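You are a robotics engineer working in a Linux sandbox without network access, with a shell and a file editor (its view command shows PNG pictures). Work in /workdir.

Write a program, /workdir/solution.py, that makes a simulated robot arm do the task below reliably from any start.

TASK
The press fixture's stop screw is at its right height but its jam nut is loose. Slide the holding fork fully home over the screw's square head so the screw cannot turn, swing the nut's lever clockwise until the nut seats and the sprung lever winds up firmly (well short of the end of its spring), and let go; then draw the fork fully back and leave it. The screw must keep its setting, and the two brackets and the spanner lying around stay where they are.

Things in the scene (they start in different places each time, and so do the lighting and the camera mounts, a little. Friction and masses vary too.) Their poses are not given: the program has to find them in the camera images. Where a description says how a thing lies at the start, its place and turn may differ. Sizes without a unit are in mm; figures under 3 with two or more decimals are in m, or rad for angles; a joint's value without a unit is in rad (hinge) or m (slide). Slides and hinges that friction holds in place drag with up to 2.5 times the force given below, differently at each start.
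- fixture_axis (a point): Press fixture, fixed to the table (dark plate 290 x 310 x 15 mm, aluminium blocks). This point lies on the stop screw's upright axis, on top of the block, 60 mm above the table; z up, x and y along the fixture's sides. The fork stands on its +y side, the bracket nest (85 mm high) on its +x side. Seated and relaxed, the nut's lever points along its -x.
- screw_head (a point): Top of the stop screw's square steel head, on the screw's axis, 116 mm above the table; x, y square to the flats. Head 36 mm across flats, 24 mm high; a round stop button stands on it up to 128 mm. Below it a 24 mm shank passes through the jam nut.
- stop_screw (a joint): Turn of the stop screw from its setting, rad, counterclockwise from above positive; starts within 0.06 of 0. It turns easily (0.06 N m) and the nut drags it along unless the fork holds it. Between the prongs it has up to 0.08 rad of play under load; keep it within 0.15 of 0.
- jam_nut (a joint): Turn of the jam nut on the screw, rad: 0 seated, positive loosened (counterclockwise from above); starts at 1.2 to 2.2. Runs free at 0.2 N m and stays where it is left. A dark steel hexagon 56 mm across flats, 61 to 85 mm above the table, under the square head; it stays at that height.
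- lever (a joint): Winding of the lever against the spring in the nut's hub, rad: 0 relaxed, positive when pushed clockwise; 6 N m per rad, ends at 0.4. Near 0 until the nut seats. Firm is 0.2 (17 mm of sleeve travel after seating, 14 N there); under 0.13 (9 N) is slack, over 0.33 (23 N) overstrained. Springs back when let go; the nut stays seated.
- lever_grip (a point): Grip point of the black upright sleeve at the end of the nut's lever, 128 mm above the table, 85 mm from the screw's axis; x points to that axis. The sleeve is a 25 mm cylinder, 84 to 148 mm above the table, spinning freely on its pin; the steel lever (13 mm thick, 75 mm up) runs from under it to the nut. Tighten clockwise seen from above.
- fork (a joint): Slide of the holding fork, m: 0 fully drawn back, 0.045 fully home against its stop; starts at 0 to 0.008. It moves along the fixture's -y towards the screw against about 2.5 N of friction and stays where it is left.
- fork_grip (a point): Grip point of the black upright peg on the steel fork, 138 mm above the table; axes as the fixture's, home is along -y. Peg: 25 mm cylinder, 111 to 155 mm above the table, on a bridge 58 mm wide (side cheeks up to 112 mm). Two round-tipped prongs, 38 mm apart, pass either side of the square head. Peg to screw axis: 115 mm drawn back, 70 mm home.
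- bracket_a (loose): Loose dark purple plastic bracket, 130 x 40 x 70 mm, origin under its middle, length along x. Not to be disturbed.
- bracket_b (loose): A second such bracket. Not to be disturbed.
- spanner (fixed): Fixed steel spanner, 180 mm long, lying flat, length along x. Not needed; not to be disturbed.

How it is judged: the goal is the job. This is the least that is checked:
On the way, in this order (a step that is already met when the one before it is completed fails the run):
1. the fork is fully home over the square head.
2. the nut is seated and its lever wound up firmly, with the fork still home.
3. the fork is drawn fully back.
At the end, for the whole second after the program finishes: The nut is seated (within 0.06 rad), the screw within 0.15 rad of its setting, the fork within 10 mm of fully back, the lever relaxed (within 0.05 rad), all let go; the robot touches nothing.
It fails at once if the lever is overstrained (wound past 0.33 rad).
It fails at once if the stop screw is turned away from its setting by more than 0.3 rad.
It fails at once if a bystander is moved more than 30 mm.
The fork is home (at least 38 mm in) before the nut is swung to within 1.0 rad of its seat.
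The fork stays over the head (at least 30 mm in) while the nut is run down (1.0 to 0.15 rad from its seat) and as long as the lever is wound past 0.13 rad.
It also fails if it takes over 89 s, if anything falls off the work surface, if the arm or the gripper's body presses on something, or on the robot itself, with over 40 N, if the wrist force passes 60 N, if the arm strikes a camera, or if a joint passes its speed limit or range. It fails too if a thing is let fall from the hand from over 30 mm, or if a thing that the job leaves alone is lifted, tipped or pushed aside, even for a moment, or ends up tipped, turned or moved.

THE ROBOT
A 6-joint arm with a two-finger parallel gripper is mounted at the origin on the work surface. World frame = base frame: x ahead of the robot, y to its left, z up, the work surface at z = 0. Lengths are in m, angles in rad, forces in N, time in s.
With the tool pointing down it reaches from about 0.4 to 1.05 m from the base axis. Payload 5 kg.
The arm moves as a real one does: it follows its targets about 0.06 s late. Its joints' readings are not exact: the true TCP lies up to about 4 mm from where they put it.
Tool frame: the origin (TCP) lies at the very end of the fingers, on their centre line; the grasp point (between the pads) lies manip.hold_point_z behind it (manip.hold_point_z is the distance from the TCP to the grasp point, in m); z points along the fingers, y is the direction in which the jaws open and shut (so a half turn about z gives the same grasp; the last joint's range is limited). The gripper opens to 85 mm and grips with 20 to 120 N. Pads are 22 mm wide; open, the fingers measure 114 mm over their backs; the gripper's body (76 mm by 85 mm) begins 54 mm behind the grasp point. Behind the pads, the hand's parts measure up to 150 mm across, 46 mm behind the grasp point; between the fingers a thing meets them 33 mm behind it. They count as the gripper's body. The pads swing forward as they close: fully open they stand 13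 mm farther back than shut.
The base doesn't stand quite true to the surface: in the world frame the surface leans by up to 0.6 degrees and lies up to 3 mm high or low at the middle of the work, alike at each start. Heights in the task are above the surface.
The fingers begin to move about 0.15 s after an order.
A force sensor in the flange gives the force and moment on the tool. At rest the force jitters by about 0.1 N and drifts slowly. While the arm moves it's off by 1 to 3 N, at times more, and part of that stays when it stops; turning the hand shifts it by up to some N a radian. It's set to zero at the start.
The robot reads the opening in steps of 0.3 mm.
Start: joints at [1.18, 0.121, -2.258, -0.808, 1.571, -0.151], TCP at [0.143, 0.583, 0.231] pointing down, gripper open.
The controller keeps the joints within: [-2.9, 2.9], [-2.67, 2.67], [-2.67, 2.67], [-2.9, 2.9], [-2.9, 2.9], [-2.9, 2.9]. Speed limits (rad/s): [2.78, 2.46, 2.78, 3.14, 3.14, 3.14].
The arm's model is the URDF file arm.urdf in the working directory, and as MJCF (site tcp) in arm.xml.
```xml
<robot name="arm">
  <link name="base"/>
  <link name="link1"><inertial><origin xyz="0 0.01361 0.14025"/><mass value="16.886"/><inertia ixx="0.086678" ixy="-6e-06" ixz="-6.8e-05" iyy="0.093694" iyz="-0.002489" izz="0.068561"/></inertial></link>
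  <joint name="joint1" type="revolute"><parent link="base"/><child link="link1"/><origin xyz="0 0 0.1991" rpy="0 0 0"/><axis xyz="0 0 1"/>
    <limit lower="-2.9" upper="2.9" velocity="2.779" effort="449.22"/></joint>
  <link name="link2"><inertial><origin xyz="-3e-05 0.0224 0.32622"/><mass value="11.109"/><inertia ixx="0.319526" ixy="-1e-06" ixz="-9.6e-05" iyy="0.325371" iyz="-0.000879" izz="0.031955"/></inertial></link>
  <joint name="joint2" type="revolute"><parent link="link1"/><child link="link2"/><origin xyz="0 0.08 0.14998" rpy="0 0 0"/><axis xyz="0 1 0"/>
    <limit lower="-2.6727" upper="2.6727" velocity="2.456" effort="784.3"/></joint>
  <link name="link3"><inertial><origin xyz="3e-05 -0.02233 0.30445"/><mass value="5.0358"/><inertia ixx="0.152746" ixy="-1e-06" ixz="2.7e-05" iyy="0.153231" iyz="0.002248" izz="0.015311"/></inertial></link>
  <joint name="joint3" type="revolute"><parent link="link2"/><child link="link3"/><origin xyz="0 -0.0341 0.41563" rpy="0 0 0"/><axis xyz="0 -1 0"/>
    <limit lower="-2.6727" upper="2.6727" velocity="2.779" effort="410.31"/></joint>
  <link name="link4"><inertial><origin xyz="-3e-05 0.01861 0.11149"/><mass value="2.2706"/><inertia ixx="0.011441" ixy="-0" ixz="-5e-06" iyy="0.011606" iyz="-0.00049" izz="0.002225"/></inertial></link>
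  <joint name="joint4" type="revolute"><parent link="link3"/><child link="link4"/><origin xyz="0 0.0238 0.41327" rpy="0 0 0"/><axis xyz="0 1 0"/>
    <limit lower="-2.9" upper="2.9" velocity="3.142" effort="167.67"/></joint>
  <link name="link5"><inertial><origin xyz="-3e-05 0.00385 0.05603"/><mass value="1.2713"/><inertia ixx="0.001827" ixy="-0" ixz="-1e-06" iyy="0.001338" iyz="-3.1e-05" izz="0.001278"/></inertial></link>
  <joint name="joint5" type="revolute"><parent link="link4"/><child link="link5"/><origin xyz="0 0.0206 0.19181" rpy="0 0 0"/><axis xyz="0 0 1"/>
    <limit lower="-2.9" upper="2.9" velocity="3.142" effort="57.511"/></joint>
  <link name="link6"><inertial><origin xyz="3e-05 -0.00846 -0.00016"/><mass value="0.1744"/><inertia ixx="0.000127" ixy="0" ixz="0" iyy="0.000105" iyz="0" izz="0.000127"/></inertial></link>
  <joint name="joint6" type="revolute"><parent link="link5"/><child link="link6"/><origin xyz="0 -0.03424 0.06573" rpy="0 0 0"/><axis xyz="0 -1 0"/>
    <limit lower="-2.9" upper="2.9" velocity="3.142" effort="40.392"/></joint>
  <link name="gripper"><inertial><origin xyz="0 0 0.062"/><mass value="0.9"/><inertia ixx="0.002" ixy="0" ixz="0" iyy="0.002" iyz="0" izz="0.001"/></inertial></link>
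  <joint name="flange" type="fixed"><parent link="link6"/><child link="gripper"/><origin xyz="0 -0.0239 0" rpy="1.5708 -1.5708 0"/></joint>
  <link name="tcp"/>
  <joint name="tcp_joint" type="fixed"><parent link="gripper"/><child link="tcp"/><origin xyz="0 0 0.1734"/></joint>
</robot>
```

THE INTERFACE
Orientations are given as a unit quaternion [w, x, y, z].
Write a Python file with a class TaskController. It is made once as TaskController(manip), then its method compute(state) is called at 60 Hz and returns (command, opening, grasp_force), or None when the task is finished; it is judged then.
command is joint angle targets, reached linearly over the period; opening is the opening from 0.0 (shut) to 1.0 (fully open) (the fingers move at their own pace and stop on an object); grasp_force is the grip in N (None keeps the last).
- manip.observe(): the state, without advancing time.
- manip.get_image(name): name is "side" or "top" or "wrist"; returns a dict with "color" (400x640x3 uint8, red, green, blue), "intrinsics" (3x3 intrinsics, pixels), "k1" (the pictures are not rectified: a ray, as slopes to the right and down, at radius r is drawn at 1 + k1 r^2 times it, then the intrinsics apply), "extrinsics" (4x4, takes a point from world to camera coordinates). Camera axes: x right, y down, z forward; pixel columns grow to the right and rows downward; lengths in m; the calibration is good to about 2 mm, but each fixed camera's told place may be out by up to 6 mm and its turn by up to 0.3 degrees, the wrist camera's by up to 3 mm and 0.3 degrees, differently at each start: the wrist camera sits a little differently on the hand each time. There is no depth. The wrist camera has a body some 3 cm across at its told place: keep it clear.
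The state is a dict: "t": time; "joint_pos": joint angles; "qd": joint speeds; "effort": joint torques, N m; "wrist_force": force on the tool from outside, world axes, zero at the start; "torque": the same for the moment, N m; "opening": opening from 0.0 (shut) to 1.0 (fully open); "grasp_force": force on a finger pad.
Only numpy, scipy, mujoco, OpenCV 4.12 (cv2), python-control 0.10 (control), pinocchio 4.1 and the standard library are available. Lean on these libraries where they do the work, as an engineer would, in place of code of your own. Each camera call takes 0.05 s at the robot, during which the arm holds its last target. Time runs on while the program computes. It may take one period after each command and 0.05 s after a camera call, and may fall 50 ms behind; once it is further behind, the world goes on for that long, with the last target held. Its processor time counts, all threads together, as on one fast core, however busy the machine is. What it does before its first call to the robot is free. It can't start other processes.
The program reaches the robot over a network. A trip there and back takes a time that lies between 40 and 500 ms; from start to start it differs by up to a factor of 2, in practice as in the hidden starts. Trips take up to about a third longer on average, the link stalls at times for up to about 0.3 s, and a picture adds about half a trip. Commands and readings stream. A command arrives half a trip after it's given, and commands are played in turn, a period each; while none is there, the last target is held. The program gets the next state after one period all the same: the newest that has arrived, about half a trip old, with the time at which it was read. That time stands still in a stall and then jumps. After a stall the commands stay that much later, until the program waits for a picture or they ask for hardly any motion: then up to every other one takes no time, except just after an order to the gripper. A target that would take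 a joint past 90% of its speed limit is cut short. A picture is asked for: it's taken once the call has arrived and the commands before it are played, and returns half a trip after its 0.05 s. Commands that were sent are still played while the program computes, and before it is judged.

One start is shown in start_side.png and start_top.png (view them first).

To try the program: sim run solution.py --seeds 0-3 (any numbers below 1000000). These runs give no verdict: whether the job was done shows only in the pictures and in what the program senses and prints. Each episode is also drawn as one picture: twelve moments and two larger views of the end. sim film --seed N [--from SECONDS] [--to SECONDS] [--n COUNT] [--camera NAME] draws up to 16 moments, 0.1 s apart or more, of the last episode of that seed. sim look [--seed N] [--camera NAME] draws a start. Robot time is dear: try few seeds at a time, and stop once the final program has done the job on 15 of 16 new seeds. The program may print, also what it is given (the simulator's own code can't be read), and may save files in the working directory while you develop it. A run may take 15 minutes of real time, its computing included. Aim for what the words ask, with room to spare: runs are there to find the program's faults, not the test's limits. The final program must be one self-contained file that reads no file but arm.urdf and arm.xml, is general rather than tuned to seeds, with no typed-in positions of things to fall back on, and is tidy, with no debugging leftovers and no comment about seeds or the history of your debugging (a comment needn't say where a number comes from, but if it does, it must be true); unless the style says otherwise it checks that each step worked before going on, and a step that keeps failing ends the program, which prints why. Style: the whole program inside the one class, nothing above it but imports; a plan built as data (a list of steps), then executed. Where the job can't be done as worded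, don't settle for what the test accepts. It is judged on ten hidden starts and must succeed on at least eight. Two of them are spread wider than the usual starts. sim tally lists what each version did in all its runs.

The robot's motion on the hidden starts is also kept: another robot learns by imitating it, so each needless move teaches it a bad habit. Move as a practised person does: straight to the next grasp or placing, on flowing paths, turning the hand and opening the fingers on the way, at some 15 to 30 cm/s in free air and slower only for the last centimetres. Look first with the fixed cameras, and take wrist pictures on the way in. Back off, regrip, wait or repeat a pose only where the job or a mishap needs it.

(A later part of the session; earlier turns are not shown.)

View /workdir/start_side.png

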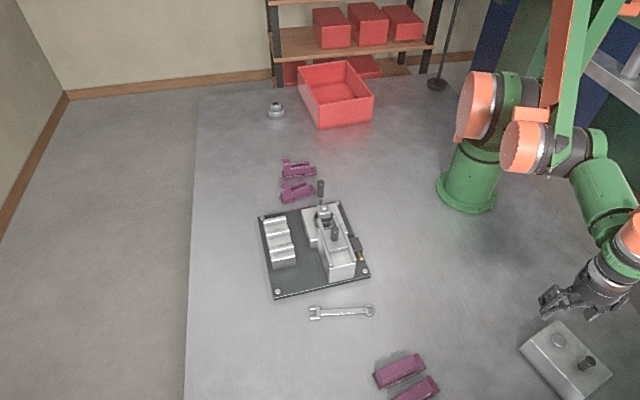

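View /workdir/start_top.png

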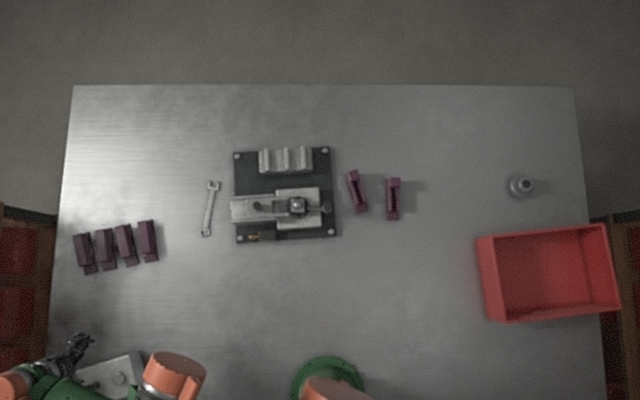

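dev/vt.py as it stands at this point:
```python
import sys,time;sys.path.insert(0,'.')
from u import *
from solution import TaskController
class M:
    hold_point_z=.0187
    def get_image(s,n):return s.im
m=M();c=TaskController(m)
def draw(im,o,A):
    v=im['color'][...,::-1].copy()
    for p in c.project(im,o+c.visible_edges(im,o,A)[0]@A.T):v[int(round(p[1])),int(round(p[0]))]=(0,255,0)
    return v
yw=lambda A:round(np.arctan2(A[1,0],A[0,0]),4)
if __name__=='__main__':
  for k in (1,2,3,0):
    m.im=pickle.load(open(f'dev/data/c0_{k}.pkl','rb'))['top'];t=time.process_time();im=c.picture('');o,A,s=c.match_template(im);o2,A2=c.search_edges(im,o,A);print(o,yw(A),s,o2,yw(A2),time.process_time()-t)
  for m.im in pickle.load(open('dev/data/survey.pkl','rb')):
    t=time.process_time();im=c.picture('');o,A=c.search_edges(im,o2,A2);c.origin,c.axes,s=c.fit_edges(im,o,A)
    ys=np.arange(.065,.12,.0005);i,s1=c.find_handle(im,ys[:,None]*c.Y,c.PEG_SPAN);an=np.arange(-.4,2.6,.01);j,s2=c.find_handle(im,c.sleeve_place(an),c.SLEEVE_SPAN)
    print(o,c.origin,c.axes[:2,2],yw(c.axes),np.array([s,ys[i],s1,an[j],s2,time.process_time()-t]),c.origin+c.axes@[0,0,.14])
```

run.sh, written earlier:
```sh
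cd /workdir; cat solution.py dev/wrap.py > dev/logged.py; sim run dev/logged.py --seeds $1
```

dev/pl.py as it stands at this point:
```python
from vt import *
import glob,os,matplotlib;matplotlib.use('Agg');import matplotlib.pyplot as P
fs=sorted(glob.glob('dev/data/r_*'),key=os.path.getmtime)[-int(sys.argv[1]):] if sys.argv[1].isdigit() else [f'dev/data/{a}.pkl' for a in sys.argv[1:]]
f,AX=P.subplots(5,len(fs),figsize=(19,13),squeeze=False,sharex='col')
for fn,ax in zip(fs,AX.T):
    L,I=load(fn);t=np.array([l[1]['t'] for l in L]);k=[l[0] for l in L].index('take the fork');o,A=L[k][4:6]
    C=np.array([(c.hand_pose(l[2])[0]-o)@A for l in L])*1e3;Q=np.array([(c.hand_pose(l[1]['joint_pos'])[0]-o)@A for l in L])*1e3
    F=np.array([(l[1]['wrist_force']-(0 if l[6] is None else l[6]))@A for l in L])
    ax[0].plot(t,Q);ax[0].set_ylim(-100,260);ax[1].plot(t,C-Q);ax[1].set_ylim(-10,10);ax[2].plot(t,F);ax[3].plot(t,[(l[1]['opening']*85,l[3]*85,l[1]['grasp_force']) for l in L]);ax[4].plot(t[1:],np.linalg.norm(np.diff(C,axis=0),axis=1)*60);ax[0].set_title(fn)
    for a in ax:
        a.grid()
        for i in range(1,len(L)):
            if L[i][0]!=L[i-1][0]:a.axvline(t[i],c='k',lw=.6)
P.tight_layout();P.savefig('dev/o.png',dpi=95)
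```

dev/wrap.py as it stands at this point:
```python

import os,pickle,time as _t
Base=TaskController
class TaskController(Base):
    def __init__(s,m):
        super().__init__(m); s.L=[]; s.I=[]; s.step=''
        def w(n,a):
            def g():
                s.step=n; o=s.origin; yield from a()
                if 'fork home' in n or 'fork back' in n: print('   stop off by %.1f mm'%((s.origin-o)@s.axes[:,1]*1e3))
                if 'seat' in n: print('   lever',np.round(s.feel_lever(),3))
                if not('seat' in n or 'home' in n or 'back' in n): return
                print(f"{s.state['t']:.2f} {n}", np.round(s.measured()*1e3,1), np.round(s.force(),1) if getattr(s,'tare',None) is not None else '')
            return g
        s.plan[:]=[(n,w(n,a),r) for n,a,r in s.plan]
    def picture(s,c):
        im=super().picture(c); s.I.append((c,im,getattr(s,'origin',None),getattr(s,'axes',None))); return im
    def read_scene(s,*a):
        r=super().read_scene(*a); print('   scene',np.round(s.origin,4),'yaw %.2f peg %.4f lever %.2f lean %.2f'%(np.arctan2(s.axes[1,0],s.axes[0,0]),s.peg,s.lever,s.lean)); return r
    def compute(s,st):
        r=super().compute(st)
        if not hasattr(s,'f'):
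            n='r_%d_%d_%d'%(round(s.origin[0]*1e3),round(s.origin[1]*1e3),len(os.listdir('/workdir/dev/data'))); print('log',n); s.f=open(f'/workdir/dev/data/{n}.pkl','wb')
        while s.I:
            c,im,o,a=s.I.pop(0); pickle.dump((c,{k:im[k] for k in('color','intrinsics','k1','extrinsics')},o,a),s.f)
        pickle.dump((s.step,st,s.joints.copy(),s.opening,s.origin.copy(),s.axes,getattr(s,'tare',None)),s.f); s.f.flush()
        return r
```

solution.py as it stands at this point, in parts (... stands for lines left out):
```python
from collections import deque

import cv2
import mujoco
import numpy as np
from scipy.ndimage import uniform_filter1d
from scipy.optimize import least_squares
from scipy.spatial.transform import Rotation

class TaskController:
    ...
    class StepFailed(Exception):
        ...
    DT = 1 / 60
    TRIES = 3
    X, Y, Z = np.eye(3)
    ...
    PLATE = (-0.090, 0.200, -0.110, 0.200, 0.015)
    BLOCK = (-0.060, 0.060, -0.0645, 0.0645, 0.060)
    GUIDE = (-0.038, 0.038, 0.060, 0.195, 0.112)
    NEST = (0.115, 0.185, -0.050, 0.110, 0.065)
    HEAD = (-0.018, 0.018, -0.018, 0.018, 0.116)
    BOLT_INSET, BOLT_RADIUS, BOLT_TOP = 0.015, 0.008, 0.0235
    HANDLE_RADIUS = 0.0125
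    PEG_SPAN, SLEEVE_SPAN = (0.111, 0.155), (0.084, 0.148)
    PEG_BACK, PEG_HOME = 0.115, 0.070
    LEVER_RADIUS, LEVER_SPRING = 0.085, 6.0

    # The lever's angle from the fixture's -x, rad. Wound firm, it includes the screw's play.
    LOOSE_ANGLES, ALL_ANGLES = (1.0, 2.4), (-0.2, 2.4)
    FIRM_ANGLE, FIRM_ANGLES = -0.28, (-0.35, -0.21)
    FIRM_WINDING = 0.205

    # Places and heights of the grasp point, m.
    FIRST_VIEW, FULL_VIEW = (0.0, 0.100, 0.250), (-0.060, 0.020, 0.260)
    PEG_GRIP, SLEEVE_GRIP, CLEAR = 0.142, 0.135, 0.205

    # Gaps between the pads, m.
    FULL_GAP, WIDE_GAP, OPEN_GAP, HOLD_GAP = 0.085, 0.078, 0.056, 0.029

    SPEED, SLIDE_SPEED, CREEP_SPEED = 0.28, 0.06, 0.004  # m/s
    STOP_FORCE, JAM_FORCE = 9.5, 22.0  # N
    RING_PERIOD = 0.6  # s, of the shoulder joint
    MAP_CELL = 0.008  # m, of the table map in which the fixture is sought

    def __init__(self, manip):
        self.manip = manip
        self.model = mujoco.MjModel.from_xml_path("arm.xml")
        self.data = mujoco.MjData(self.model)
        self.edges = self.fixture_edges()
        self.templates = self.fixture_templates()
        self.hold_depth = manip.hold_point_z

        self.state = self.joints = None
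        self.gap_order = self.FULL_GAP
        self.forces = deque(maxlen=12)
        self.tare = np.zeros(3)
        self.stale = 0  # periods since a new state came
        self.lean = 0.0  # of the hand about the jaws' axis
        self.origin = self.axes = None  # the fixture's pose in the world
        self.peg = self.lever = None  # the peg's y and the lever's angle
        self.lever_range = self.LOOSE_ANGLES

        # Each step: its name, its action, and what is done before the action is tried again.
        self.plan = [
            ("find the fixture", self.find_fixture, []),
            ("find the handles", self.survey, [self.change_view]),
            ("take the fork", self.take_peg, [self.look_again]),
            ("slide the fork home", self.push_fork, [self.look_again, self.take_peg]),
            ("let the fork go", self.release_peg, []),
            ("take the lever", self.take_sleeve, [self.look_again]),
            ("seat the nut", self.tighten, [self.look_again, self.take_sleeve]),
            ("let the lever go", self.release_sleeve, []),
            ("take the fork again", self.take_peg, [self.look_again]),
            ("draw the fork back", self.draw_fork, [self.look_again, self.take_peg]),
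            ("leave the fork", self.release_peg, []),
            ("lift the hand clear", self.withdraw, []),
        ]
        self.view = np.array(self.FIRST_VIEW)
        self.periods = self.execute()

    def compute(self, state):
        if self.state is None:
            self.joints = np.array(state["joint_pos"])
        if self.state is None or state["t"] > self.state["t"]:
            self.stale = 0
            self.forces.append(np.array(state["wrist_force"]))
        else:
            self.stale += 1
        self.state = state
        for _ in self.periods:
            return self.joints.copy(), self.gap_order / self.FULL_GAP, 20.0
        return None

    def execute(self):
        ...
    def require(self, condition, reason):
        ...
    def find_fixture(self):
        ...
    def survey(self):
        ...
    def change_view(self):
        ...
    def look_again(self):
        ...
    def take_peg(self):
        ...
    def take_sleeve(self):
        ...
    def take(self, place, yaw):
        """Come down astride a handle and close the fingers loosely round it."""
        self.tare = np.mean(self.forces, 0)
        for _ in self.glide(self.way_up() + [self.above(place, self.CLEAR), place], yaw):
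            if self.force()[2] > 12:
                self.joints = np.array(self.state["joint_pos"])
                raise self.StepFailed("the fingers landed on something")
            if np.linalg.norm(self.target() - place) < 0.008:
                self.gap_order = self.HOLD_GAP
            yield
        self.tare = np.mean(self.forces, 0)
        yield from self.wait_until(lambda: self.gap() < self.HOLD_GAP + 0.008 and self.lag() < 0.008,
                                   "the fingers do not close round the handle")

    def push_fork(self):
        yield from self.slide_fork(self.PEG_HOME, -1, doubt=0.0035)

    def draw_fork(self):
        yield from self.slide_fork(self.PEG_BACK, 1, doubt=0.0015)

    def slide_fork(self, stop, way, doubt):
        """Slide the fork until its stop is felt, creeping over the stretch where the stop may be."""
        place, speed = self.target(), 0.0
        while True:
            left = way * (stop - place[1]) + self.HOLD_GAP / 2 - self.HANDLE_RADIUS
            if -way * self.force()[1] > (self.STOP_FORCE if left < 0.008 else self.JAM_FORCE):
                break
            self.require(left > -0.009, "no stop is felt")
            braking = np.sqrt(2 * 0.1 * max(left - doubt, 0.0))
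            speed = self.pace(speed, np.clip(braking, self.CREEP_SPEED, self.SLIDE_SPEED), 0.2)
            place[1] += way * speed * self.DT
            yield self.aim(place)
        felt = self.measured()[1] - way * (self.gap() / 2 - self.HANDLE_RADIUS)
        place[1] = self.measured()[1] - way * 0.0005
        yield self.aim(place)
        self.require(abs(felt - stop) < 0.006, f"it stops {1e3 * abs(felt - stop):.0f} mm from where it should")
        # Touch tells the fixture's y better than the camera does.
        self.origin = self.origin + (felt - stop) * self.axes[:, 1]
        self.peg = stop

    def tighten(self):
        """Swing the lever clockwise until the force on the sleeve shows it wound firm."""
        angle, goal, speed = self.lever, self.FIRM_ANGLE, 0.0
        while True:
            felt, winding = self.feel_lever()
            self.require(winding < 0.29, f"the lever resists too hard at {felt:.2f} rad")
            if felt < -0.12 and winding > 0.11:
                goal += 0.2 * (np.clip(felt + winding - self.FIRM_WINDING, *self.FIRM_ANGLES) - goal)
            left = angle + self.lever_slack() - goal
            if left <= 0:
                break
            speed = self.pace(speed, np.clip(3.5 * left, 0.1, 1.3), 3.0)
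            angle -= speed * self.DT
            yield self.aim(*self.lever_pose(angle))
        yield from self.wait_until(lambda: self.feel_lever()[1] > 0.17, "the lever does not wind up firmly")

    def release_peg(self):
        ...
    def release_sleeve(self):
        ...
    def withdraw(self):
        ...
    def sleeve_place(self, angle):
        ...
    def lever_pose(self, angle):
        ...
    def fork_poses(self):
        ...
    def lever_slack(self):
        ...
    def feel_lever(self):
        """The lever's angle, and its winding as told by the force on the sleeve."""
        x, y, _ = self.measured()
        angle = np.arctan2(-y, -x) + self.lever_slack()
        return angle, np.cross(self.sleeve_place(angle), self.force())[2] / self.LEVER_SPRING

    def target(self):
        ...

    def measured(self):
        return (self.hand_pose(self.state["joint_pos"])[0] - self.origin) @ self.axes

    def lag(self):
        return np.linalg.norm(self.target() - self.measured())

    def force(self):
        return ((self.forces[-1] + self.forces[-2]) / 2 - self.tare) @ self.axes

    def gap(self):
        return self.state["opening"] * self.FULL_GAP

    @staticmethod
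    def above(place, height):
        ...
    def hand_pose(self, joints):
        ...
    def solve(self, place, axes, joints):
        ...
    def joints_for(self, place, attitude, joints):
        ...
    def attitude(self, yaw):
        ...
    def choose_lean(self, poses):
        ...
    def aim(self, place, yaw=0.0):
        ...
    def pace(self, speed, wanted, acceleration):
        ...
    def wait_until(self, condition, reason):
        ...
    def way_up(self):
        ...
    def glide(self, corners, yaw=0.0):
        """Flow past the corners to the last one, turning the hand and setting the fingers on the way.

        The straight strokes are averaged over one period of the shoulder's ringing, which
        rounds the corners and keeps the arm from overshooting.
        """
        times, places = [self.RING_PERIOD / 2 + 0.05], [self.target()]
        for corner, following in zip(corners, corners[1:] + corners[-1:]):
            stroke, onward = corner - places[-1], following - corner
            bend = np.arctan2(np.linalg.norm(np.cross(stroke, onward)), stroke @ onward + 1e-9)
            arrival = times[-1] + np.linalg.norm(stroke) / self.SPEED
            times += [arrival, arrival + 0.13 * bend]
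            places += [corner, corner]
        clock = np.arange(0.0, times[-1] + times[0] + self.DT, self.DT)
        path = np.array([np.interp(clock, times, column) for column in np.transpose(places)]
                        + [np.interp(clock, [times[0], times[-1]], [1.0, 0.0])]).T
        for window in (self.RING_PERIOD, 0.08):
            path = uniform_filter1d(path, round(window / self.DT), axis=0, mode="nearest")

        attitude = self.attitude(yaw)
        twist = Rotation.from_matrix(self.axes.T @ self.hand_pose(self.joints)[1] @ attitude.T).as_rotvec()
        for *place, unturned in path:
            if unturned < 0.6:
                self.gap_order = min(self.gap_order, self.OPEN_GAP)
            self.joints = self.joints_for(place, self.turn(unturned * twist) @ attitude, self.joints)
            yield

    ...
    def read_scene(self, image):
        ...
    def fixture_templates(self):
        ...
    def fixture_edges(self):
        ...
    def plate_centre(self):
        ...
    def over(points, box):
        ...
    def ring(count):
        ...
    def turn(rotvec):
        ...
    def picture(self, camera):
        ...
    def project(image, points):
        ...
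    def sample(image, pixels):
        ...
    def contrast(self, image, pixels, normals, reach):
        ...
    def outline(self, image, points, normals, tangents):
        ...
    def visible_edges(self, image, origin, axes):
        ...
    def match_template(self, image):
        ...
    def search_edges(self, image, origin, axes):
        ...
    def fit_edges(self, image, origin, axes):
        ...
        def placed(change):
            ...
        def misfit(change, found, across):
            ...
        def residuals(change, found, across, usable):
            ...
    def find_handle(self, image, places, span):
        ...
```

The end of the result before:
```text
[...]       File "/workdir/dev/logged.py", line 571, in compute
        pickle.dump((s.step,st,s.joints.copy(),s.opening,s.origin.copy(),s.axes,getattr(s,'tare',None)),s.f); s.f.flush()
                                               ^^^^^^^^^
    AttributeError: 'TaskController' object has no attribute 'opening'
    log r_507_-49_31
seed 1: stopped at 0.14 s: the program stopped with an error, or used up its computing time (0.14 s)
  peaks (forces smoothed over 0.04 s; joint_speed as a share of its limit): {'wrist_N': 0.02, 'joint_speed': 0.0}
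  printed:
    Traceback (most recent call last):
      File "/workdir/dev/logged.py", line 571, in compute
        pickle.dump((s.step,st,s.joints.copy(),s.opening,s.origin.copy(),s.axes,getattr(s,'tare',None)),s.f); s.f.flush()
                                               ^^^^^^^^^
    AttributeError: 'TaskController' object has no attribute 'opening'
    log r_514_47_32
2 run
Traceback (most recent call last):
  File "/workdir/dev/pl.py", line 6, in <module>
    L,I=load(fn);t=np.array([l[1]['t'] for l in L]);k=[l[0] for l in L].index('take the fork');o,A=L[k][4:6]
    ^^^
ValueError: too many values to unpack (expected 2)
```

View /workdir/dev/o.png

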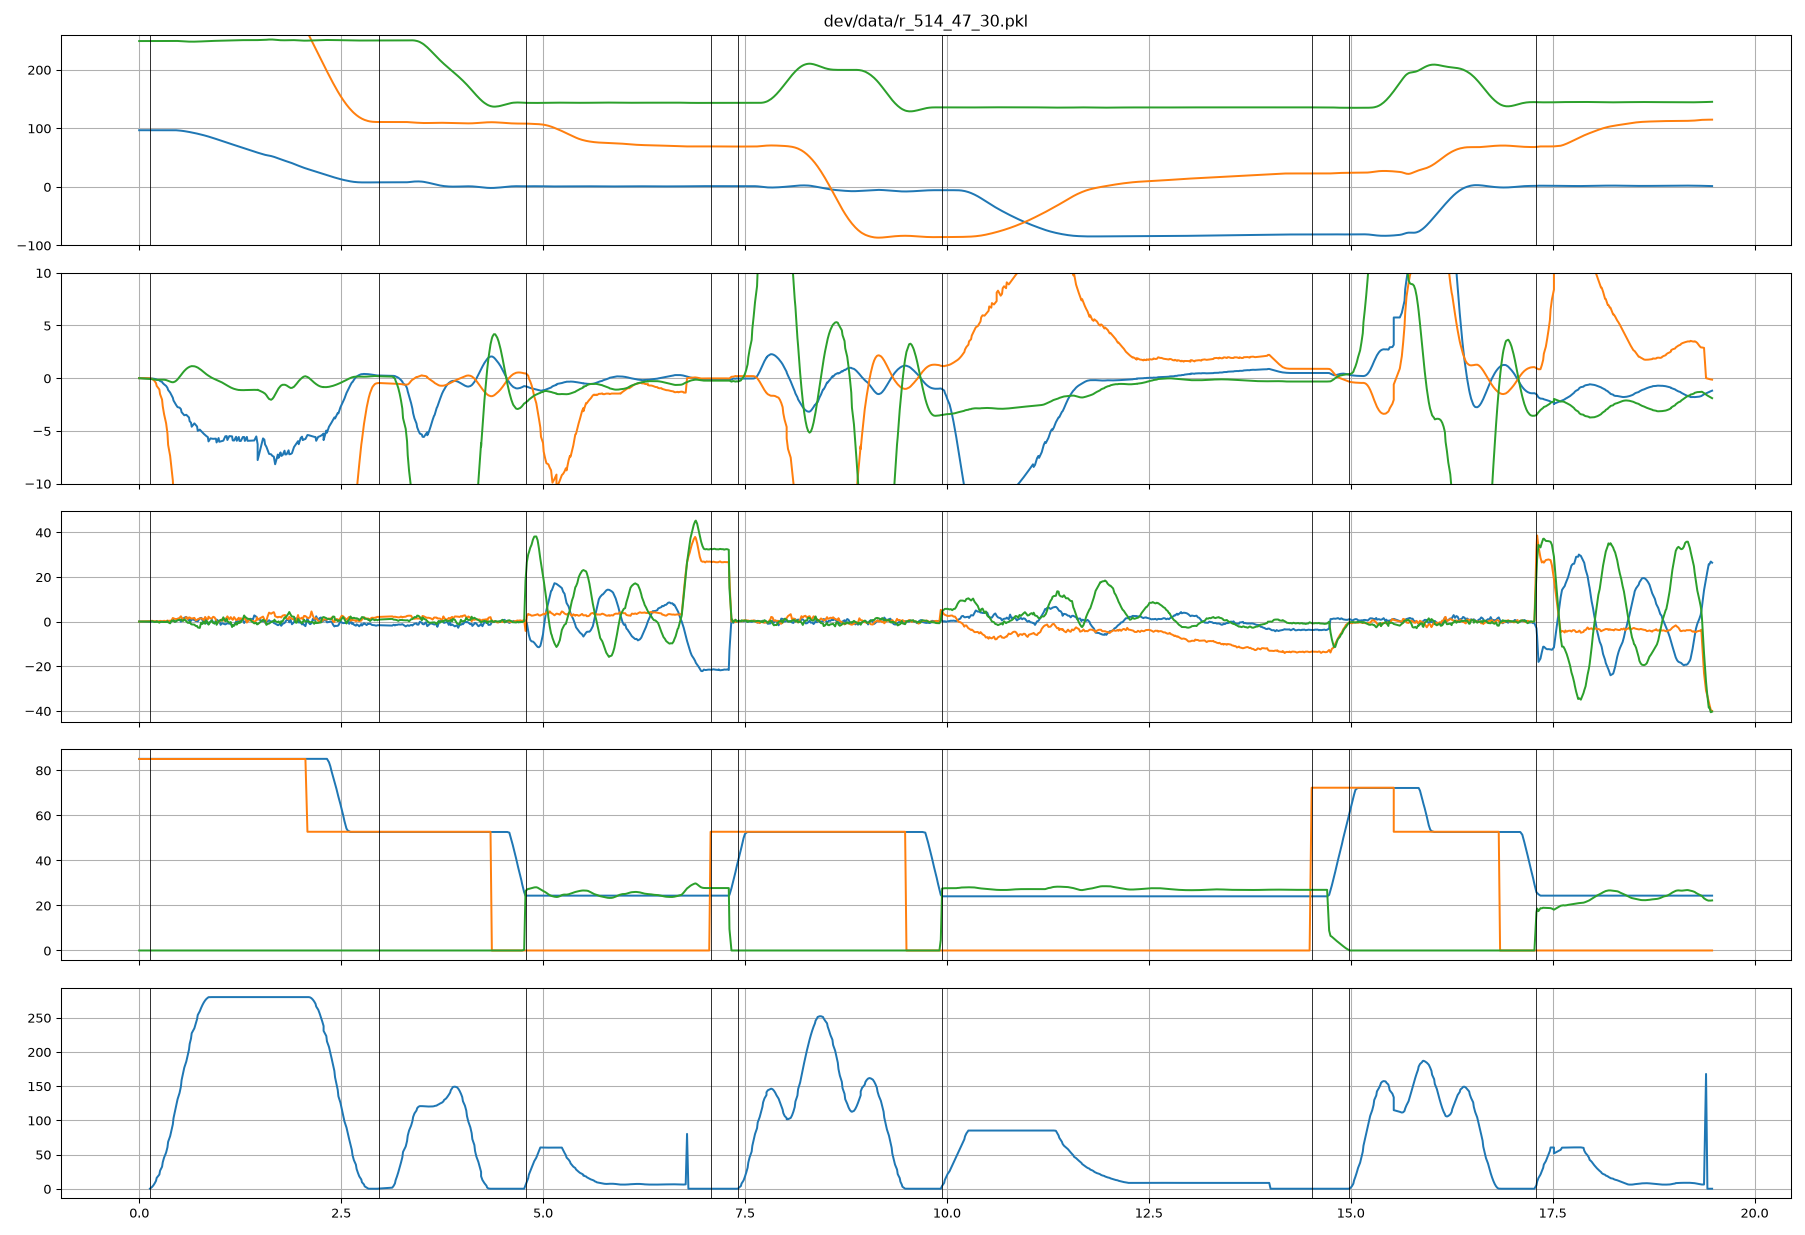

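```bash
cd /workdir; rm dev/data/r_507_-49_31.pkl dev/data/r_514_47_32.pkl; sed -i 's/s.opening,/s.gap_order\/.085,/' dev/wrap.py; sed -i 's/^        angle, goal, speed = self.lever.*/&\n        self.lever_range = self.ALL_ANGLES/' solution.py; sh dev/run.sh 0-1; python3 dev/pl.py 2
```

View /workdir/dev/o.png

```text
seed 0: ran (19.04 s)
  peaks (forces smoothed over 0.04 s; joint_speed as a share of its limit): {'wrist_N': 14.61, 'joint_speed': 0.44}
  printed:
    log r_507_-49_32
       scene [ 0.4962 -0.0504 -0.0011] yaw -0.21 peg 0.1100 lever 2.06 lean 0.00
       stop off by 1.4 mm
    6.68 slide the fork home [  0.5  67.9 142.6] [ 2.  11.6  4.6]
       lever [-0.188  0.178]
    11.62 seat the nut [-82.8  17.9 134.9] [  6.6 -14.    6.5]
       stop off by 0.4 mm
    16.32 draw the fork back [  1.  117.1 145.1] [  4.3 -10.5   0.6]
    Done: the nut is seated and the fork drawn back.
seed 1: ran (18.52 s)
  peaks (forces smoothed over 0.04 s; joint_speed as a share of its limit): {'wrist_N': 20.13, 'joint_speed': 0.31}
  printed:
    log r_514_47_31
       scene [5.159e-01 3.570e-02 4.000e-04] yaw 0.74 peg 0.1090 lever 1.48 lean 0.10
       stop off by -1.0 mm
    6.60 slide the fork home [1.00e-01 6.79e+01 1.42e+02] [-2.6 11.3  8.6]
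       lever [-0.247  0.176]
    11.43 seat the nut [-81.2  22.6 135.5] [ -3.7 -11.9   4.8]
       stop off by 0.4 mm
    15.83 draw the fork back [1.000e-01 1.171e+02 1.421e+02] [ -1.4 -10.7  -2.1]
    Done: the nut is seated and the fork drawn back.
seed 0 drawn, picture: /workdir/pics/film_12_0.png
seed 1 drawn, picture: /workdir/pics/film_12_1.png
2 run
```

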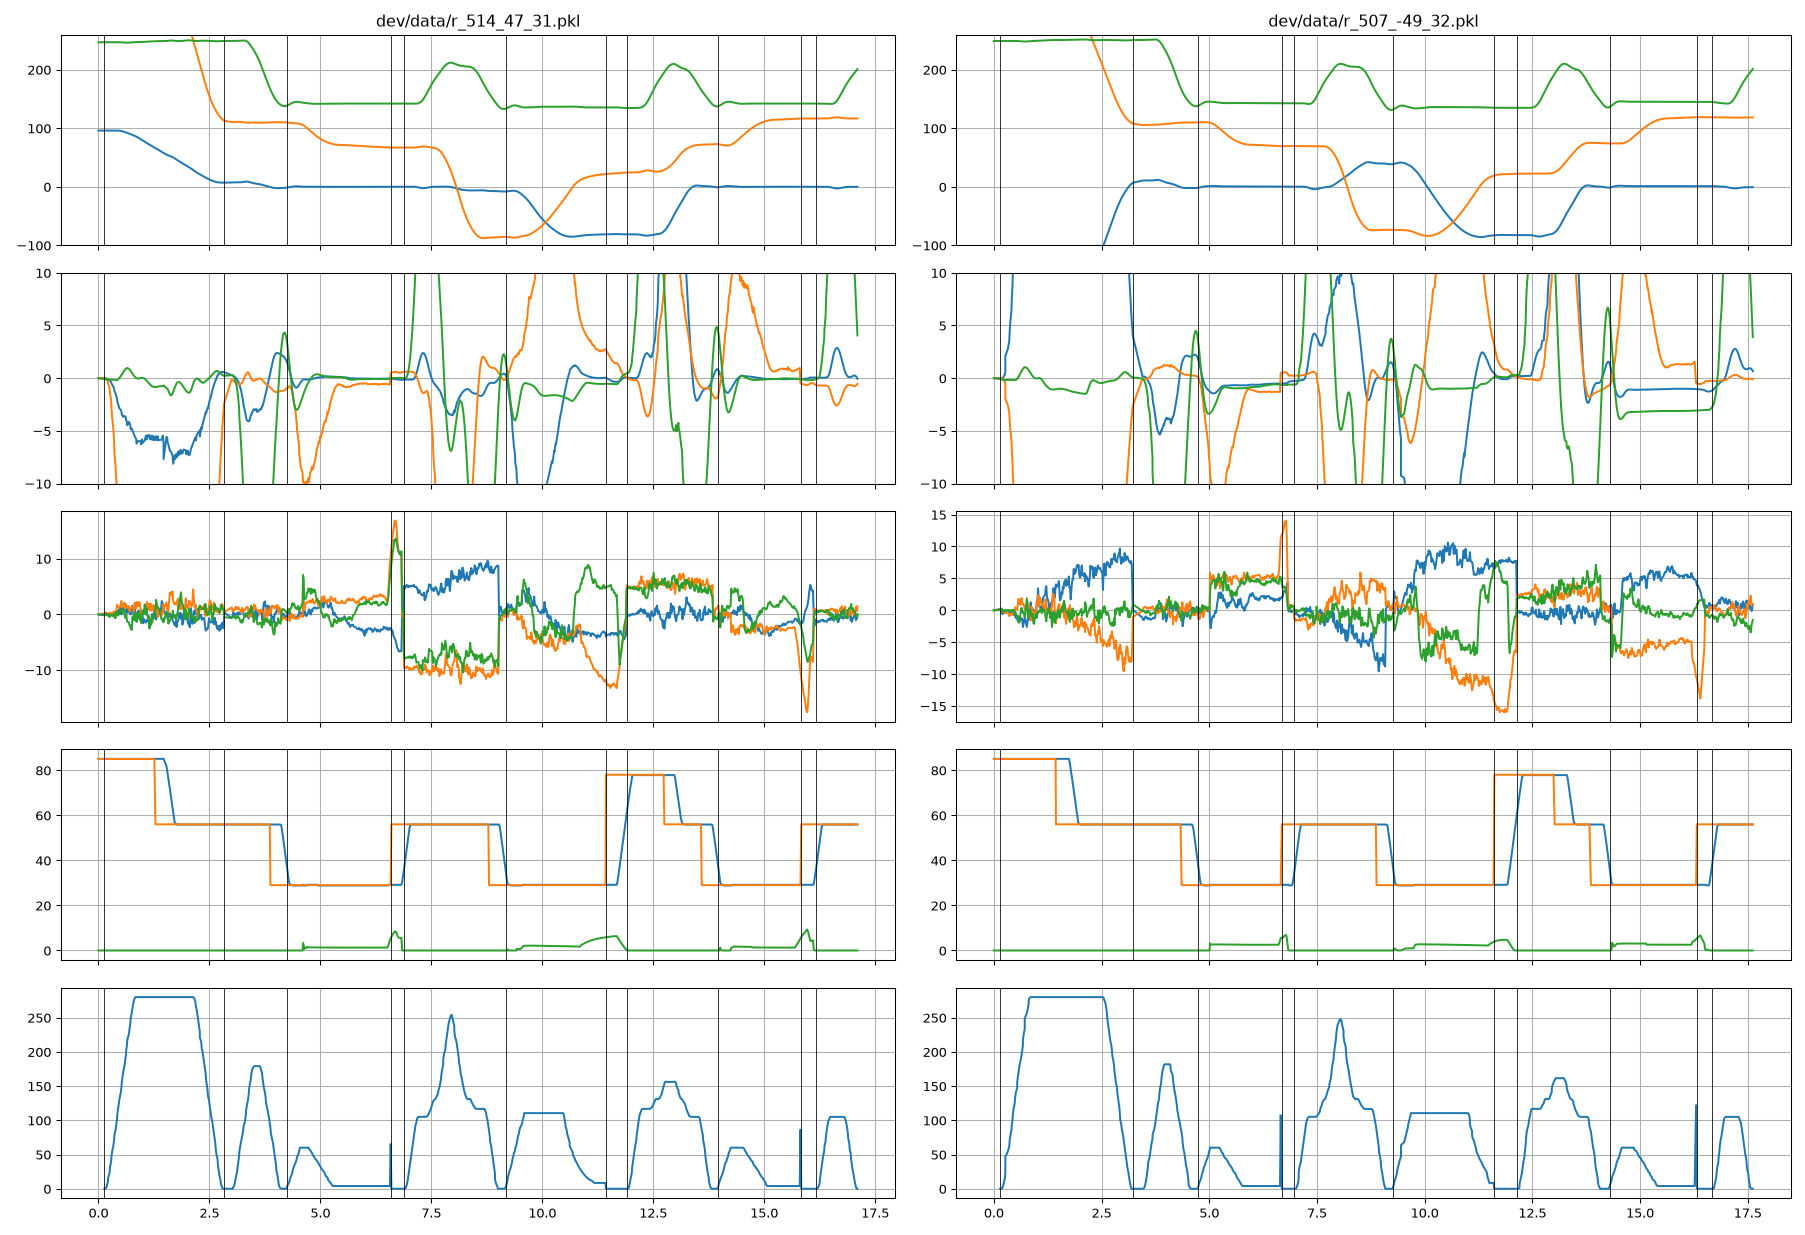

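```bash
cd /workdir; cat > dev/g.py <<'E'
from vt import *
import glob,os,matplotlib;matplotlib.use('Agg');import matplotlib.pyplot as P
fs=sorted(glob.glob('dev/data/r_*'),key=os.path.getmtime)[-int(sys.argv[1]):]
f,ax=P.subplots(2,2,figsize=(18,12));ax=ax.ravel()
for fn in fs:
    L,I=load(fn);S=[l[0] for l in L]
    def seg(n,ex=14):
        i=S.index(n);j=len(S)-S[::-1].index(n)+ex;l=L[i:j];o,A=l[0][4:6]
        return np.array([(c.hand_pose(x[1]['joint_pos'])[0]-o)@A for x in l]),np.array([2*x[1]['grasp_force'] for x in l]),np.array([x[1]['wrist_force']@A for x in l])-np.mean([x[1]['wrist_force']@A for x in L[j+22:j+30]],0)
    try:
      for k,n in((0,'slide the fork home'),(1,'draw the fork back')):p,g,F=seg(n);ax[k].plot(p[:,1]*1e3,g);ax[k].set_title(n)
      p,g,F=seg('seat the nut');a=np.arctan2(-p[:,1],-p[:,0])+2/85;w=g*np.cos(np.minimum(a,0))*.085/6;ax[2].plot(a,w,'.-');k=a<-.1;ax[3].plot(-F[k,1],g[k],'.');print(fn,'min angle %.3f pad winding %.3f wrist winding %.3f'%(a.min(),w[k].max(),np.sort(-F[k,1])[-8:].mean()*.96*.085/6))
    except ValueError:print(fn,'incomplete')
ax[2].set_xlim(-.36,.3);ax[2].plot([-.08,-.33],[0,.25],'k--');ax[3].plot([0,18],[0,18],'k--')
for a in ax:a.grid()
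P.tight_layout();P.savefig('dev/o.png',dpi=80)
E
python3 dev/g.py 2
```

View /workdir/dev/o.png

View /workdir/pics/film_12_0.png

```text
dev/data/r_514_47_31.pkl min angle -0.264 pad winding 0.174 wrist winding 0.167
dev/data/r_507_-49_32.pkl min angle -0.216 pad winding 0.132 wrist winding 0.130
```

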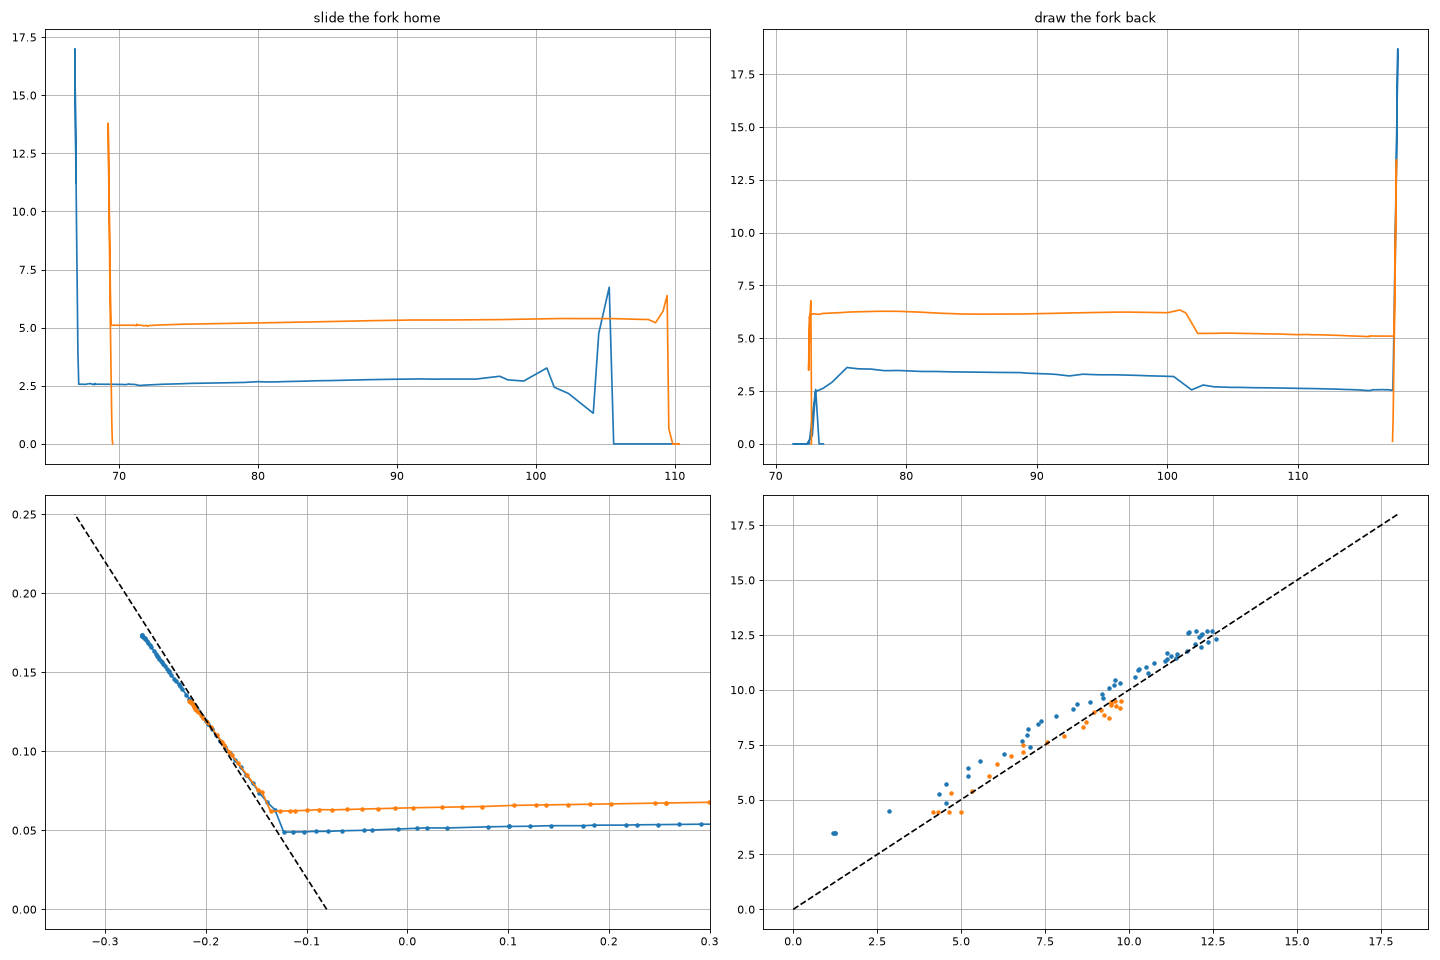

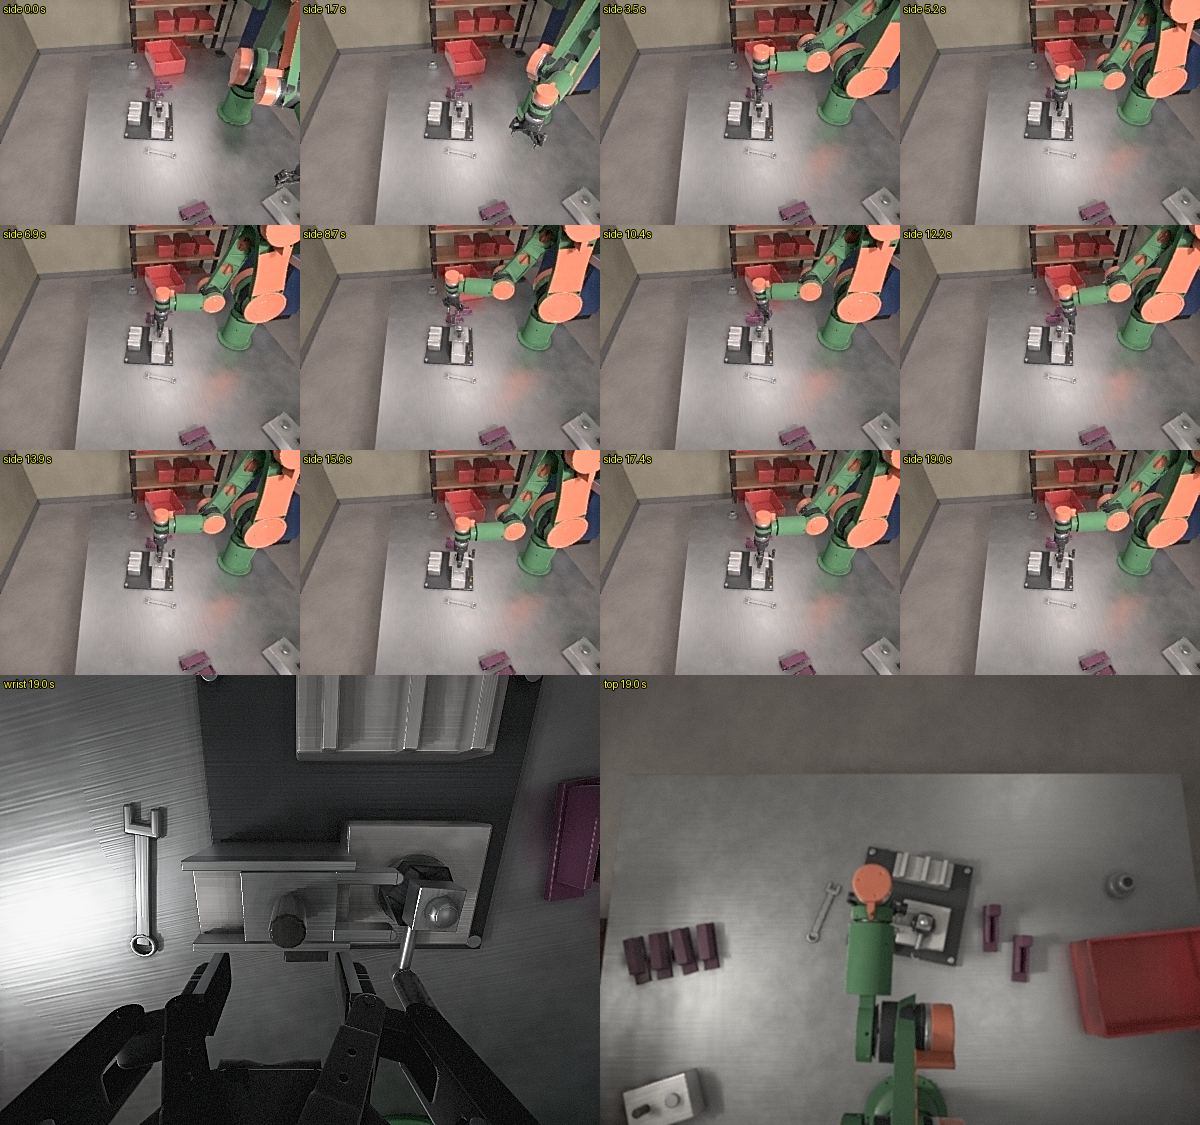

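```bash
cd /workdir; python3 - <<'E'
s=open('solution.py').read()
def R(a,b):
    global s
    assert a in s,a
    s=s.replace(a,b)
R('from collections import deque\n\n','')
R('''        self.forces = deque(maxlen=12)
        self.tare = np.zeros(3)
''','')
R('''        if self.state is None or state["t"] > self.state["t"]:
            self.stale = 0
            self.forces.append(np.array(state["wrist_force"]))
        else:
            self.stale += 1
''','''        else:
            self.stale = 0 if state["t"] > self.state["t"] else self.stale + 1
''')
R('''        self.tare = np.mean(self.forces, 0)
''','')
R('self.force()[2] > 12','self.state["wrist_force"][2] > self.JAM_FORCE')
R('if -way * self.force()[1] > (','if self.push() > (')
R('9.5, 22.0','8.0, 18.0');R('0.06, 0.004','0.06, 0.005');R('doubt=0.0035','doubt=0.004');R('doubt=0.0015','doubt=0.001')
R('''    def force(self):
        return ((self.forces[-1] + self.forces[-2]) / 2 - self.tare) @ self.axes
''','''    def push(self):
        """Force on the one pad that pushes; the gripper reports the mean of its two pads."""
        return 2 * self.state["grasp_force"]
''')
R('''        return angle, np.cross(self.sleeve_place(angle), self.force())[2] / self.LEVER_SPRING''','''        slant = angle - self.lever_pose(angle)[1]
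        return angle, self.push() * np.cos(slant) * self.LEVER_RADIUS / self.LEVER_SPRING''')
R('-0.28, (-0.35, -0.21)','-0.29, (-0.36, -0.22)');R('0.205\n\n    # Places','0.21\n\n    # Places');R('[1] > 0.17','[1] > 0.18')
R('''            arrival = times[-1] + np.linalg.norm(stroke) / self.SPEED
''','''            arrival = times[-1] + max(np.linalg.norm(stroke) / self.SPEED, 0.2)
''')
R('''        for _ in self.glide(self.way_up() + [self.above(place, self.CLEAR), place], yaw):''','''        way_down = [self.above(place, self.CLEAR), place + 0.012 * self.Z, place]
        for _ in self.glide(self.way_up() + way_down, yaw):''')
R('- place) < 0.008','- place) < 0.006')
open('solution.py','w').write(s)
E
(cat solution.py; sed 's/for n,a,r in s.plan\]/for n,a,r in s.plan[:2]]; s.TRIES=1/' dev/wrap.py) > dev/lookonly.py; mkdir dev/old; mv dev/data/r_514_47_588.pkl dev/old; sim run dev/lookonly.py --seeds 10-19 | grep -v -e peaks -e drawn -e Done
cat > dev/vt3.py <<'E'
from vt import *
import glob,os
V=[];fh=c.find_handle
def f(*a):
    r=fh(*a);sc.append(r[1]);return r
c.find_handle=f
for fn in sorted(glob.glob('dev/data/r_*'),key=os.path.getmtime)[-int(sys.argv[1]):]:
    L,I=load(fn);_,m.im,c.origin,c.axes=I[1];im=c.picture('');sc=[];sh=c.fit_edges(im,*c.search_edges(im,c.origin,c.axes))[2]
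    try:c.read_scene(im)
    except Exception as e:print(e)
    print(fn,np.array([sh,*sc]),np.array([c.peg,c.lever]),c.origin-I[1][2],c.axes[:2,2]);v=draw(im,c.origin,c.axes)
    for p in(c.above(c.sleeve_place(c.lever),.148),np.array([0,c.peg,.155])):
        for u in c.project(im,c.origin+(p+.0125*c.ring(16))@c.axes.T):cv2.circle(v,tuple(np.round(u).astype(int)),0,(0,0,255))
    V.append(v[:300,160:])
while len(V)%4:V.append(V[0]*0)
cv2.imwrite('dev/o.png',np.vstack([np.hstack(V[i:i+4]) for i in range(0,len(V),4)]))
E
python3 dev/vt3.py 12
```

View /workdir/dev/o.png

```text
seed 10: ran (5.5 s)
  printed:
    log r_623_-129_32
       scene [ 0.6198 -0.1265 -0.0028] yaw -0.51 peg 0.1085 lever 1.67 lean 0.00
seed 11: ran (4.72 s)
  printed:
    log r_465_-27_35
       scene [ 0.4645 -0.0282 -0.0021] yaw -0.38 peg 0.1140 lever 1.39 lean 0.00
seed 12: ran (4.83 s)
  printed:
    log r_660_127_33
       scene [6.576e-01 1.249e-01 3.000e-04] yaw 0.18 peg 0.1105 lever 1.51 lean 0.00
seed 13: ran (4.64 s)
  printed:
    log r_675_139_34
       scene [6.696e-01 1.326e-01 4.000e-04] yaw -0.01 peg 0.1105 lever 1.32 lean 0.00
seed 14: ran (5.33 s)
  printed:
    log r_646_-160_36
       scene [ 0.643  -0.1645 -0.0013] yaw -0.14 peg 0.1095 lever 1.83 lean 0.00
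seed 15: ran (5.1 s)
  printed:
    log r_683_-5_37
       scene [ 0.68   -0.0069  0.001 ] yaw -0.00 peg 0.1095 lever 1.72 lean 0.00
seed 16: ran (4.94 s)
  printed:
    log r_532_-40_38
       scene [ 5.292e-01 -3.620e-02  5.000e-04] yaw -0.18 peg 0.1085 lever 1.75 lean 0.00
seed 17: ran (5.04 s)
  printed:
    log r_590_-86_39
       scene [ 0.5958 -0.092   0.0007] yaw -0.13 peg 0.1110 lever 1.39 lean 0.00
seed 18: ran (5.0 s)
  printed:
    log r_598_95_40
       scene [ 0.5927  0.0915 -0.0007] yaw -0.63 peg 0.1095 lever 2.19 lean 0.00
seed 19: ran (4.58 s)
  printed:
    log r_474_108_41
       scene [ 0.4652  0.1041 -0.0013] yaw -0.26 peg 0.1080 lever 1.54 lean 0.00
10 run
dev/data/r_514_47_31.pkl [0.7267 0.6301 0.7947] [0.109 1.48 ] [ 0.0017 -0.0115  0.0004] [ 0.0001 -0.0042]
dev/data/r_507_-49_32.pkl [0.8871 0.7715 0.8279] [0.11 2.06] [-0.0106 -0.0018 -0.0011] [-0.0034 -0.0045]
dev/data/r_660_127_33.pkl [0.9483 0.6539 0.4391] [0.1105 1.51  ] [-0.0024 -0.0024  0.0003] [-0.0022 -0.0026]
dev/data/r_675_139_34.pkl [0.8883 0.6333 0.6179] [0.1105 1.32  ] [-0.0051 -0.0068  0.0004] [-0.0056  0.0017]
dev/data/r_623_-129_32.pkl [0.8427 0.878  0.9771] [0.1085 1.67  ] [-0.003   0.0024 -0.0028] [-0.0015 -0.0045]
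dev/data/r_465_-27_35.pkl [0.9064 0.7597 0.6956] [0.114 1.39 ] [-0.0003 -0.001  -0.0021] [0.0023 0.0021]
dev/data/r_646_-160_36.pkl [0.9017 0.7624 0.606 ] [0.1095 1.83  ] [-0.0031 -0.0046 -0.0013] [-0.0017 -0.0066]
dev/data/r_532_-40_38.pkl [0.8966 0.8007 0.7497] [0.1085 1.75  ] [-0.0025  0.0036  0.0005] [ 0.0004 -0.0009]
dev/data/r_683_-5_37.pkl [0.8851 0.7383 0.5706] [0.1095 1.72  ] [-0.003  -0.0019  0.001 ] [ 0.006  -0.0035]
dev/data/r_590_-86_39.pkl [0.8976 0.7493 0.9796] [0.111 1.39 ] [ 0.0056 -0.0056  0.0007] [ 0.0012 -0.0014]
dev/data/r_474_108_41.pkl [0.9056 0.7384 0.9749] [0.108 1.54 ] [-0.0085 -0.0041 -0.0013] [-0.0053  0.0018]
dev/data/r_598_95_40.pkl [0.7688 0.7539 0.5745] [0.1095 2.19  ] [-0.0048 -0.0031 -0.0007] [0.0001 0.0036]
```

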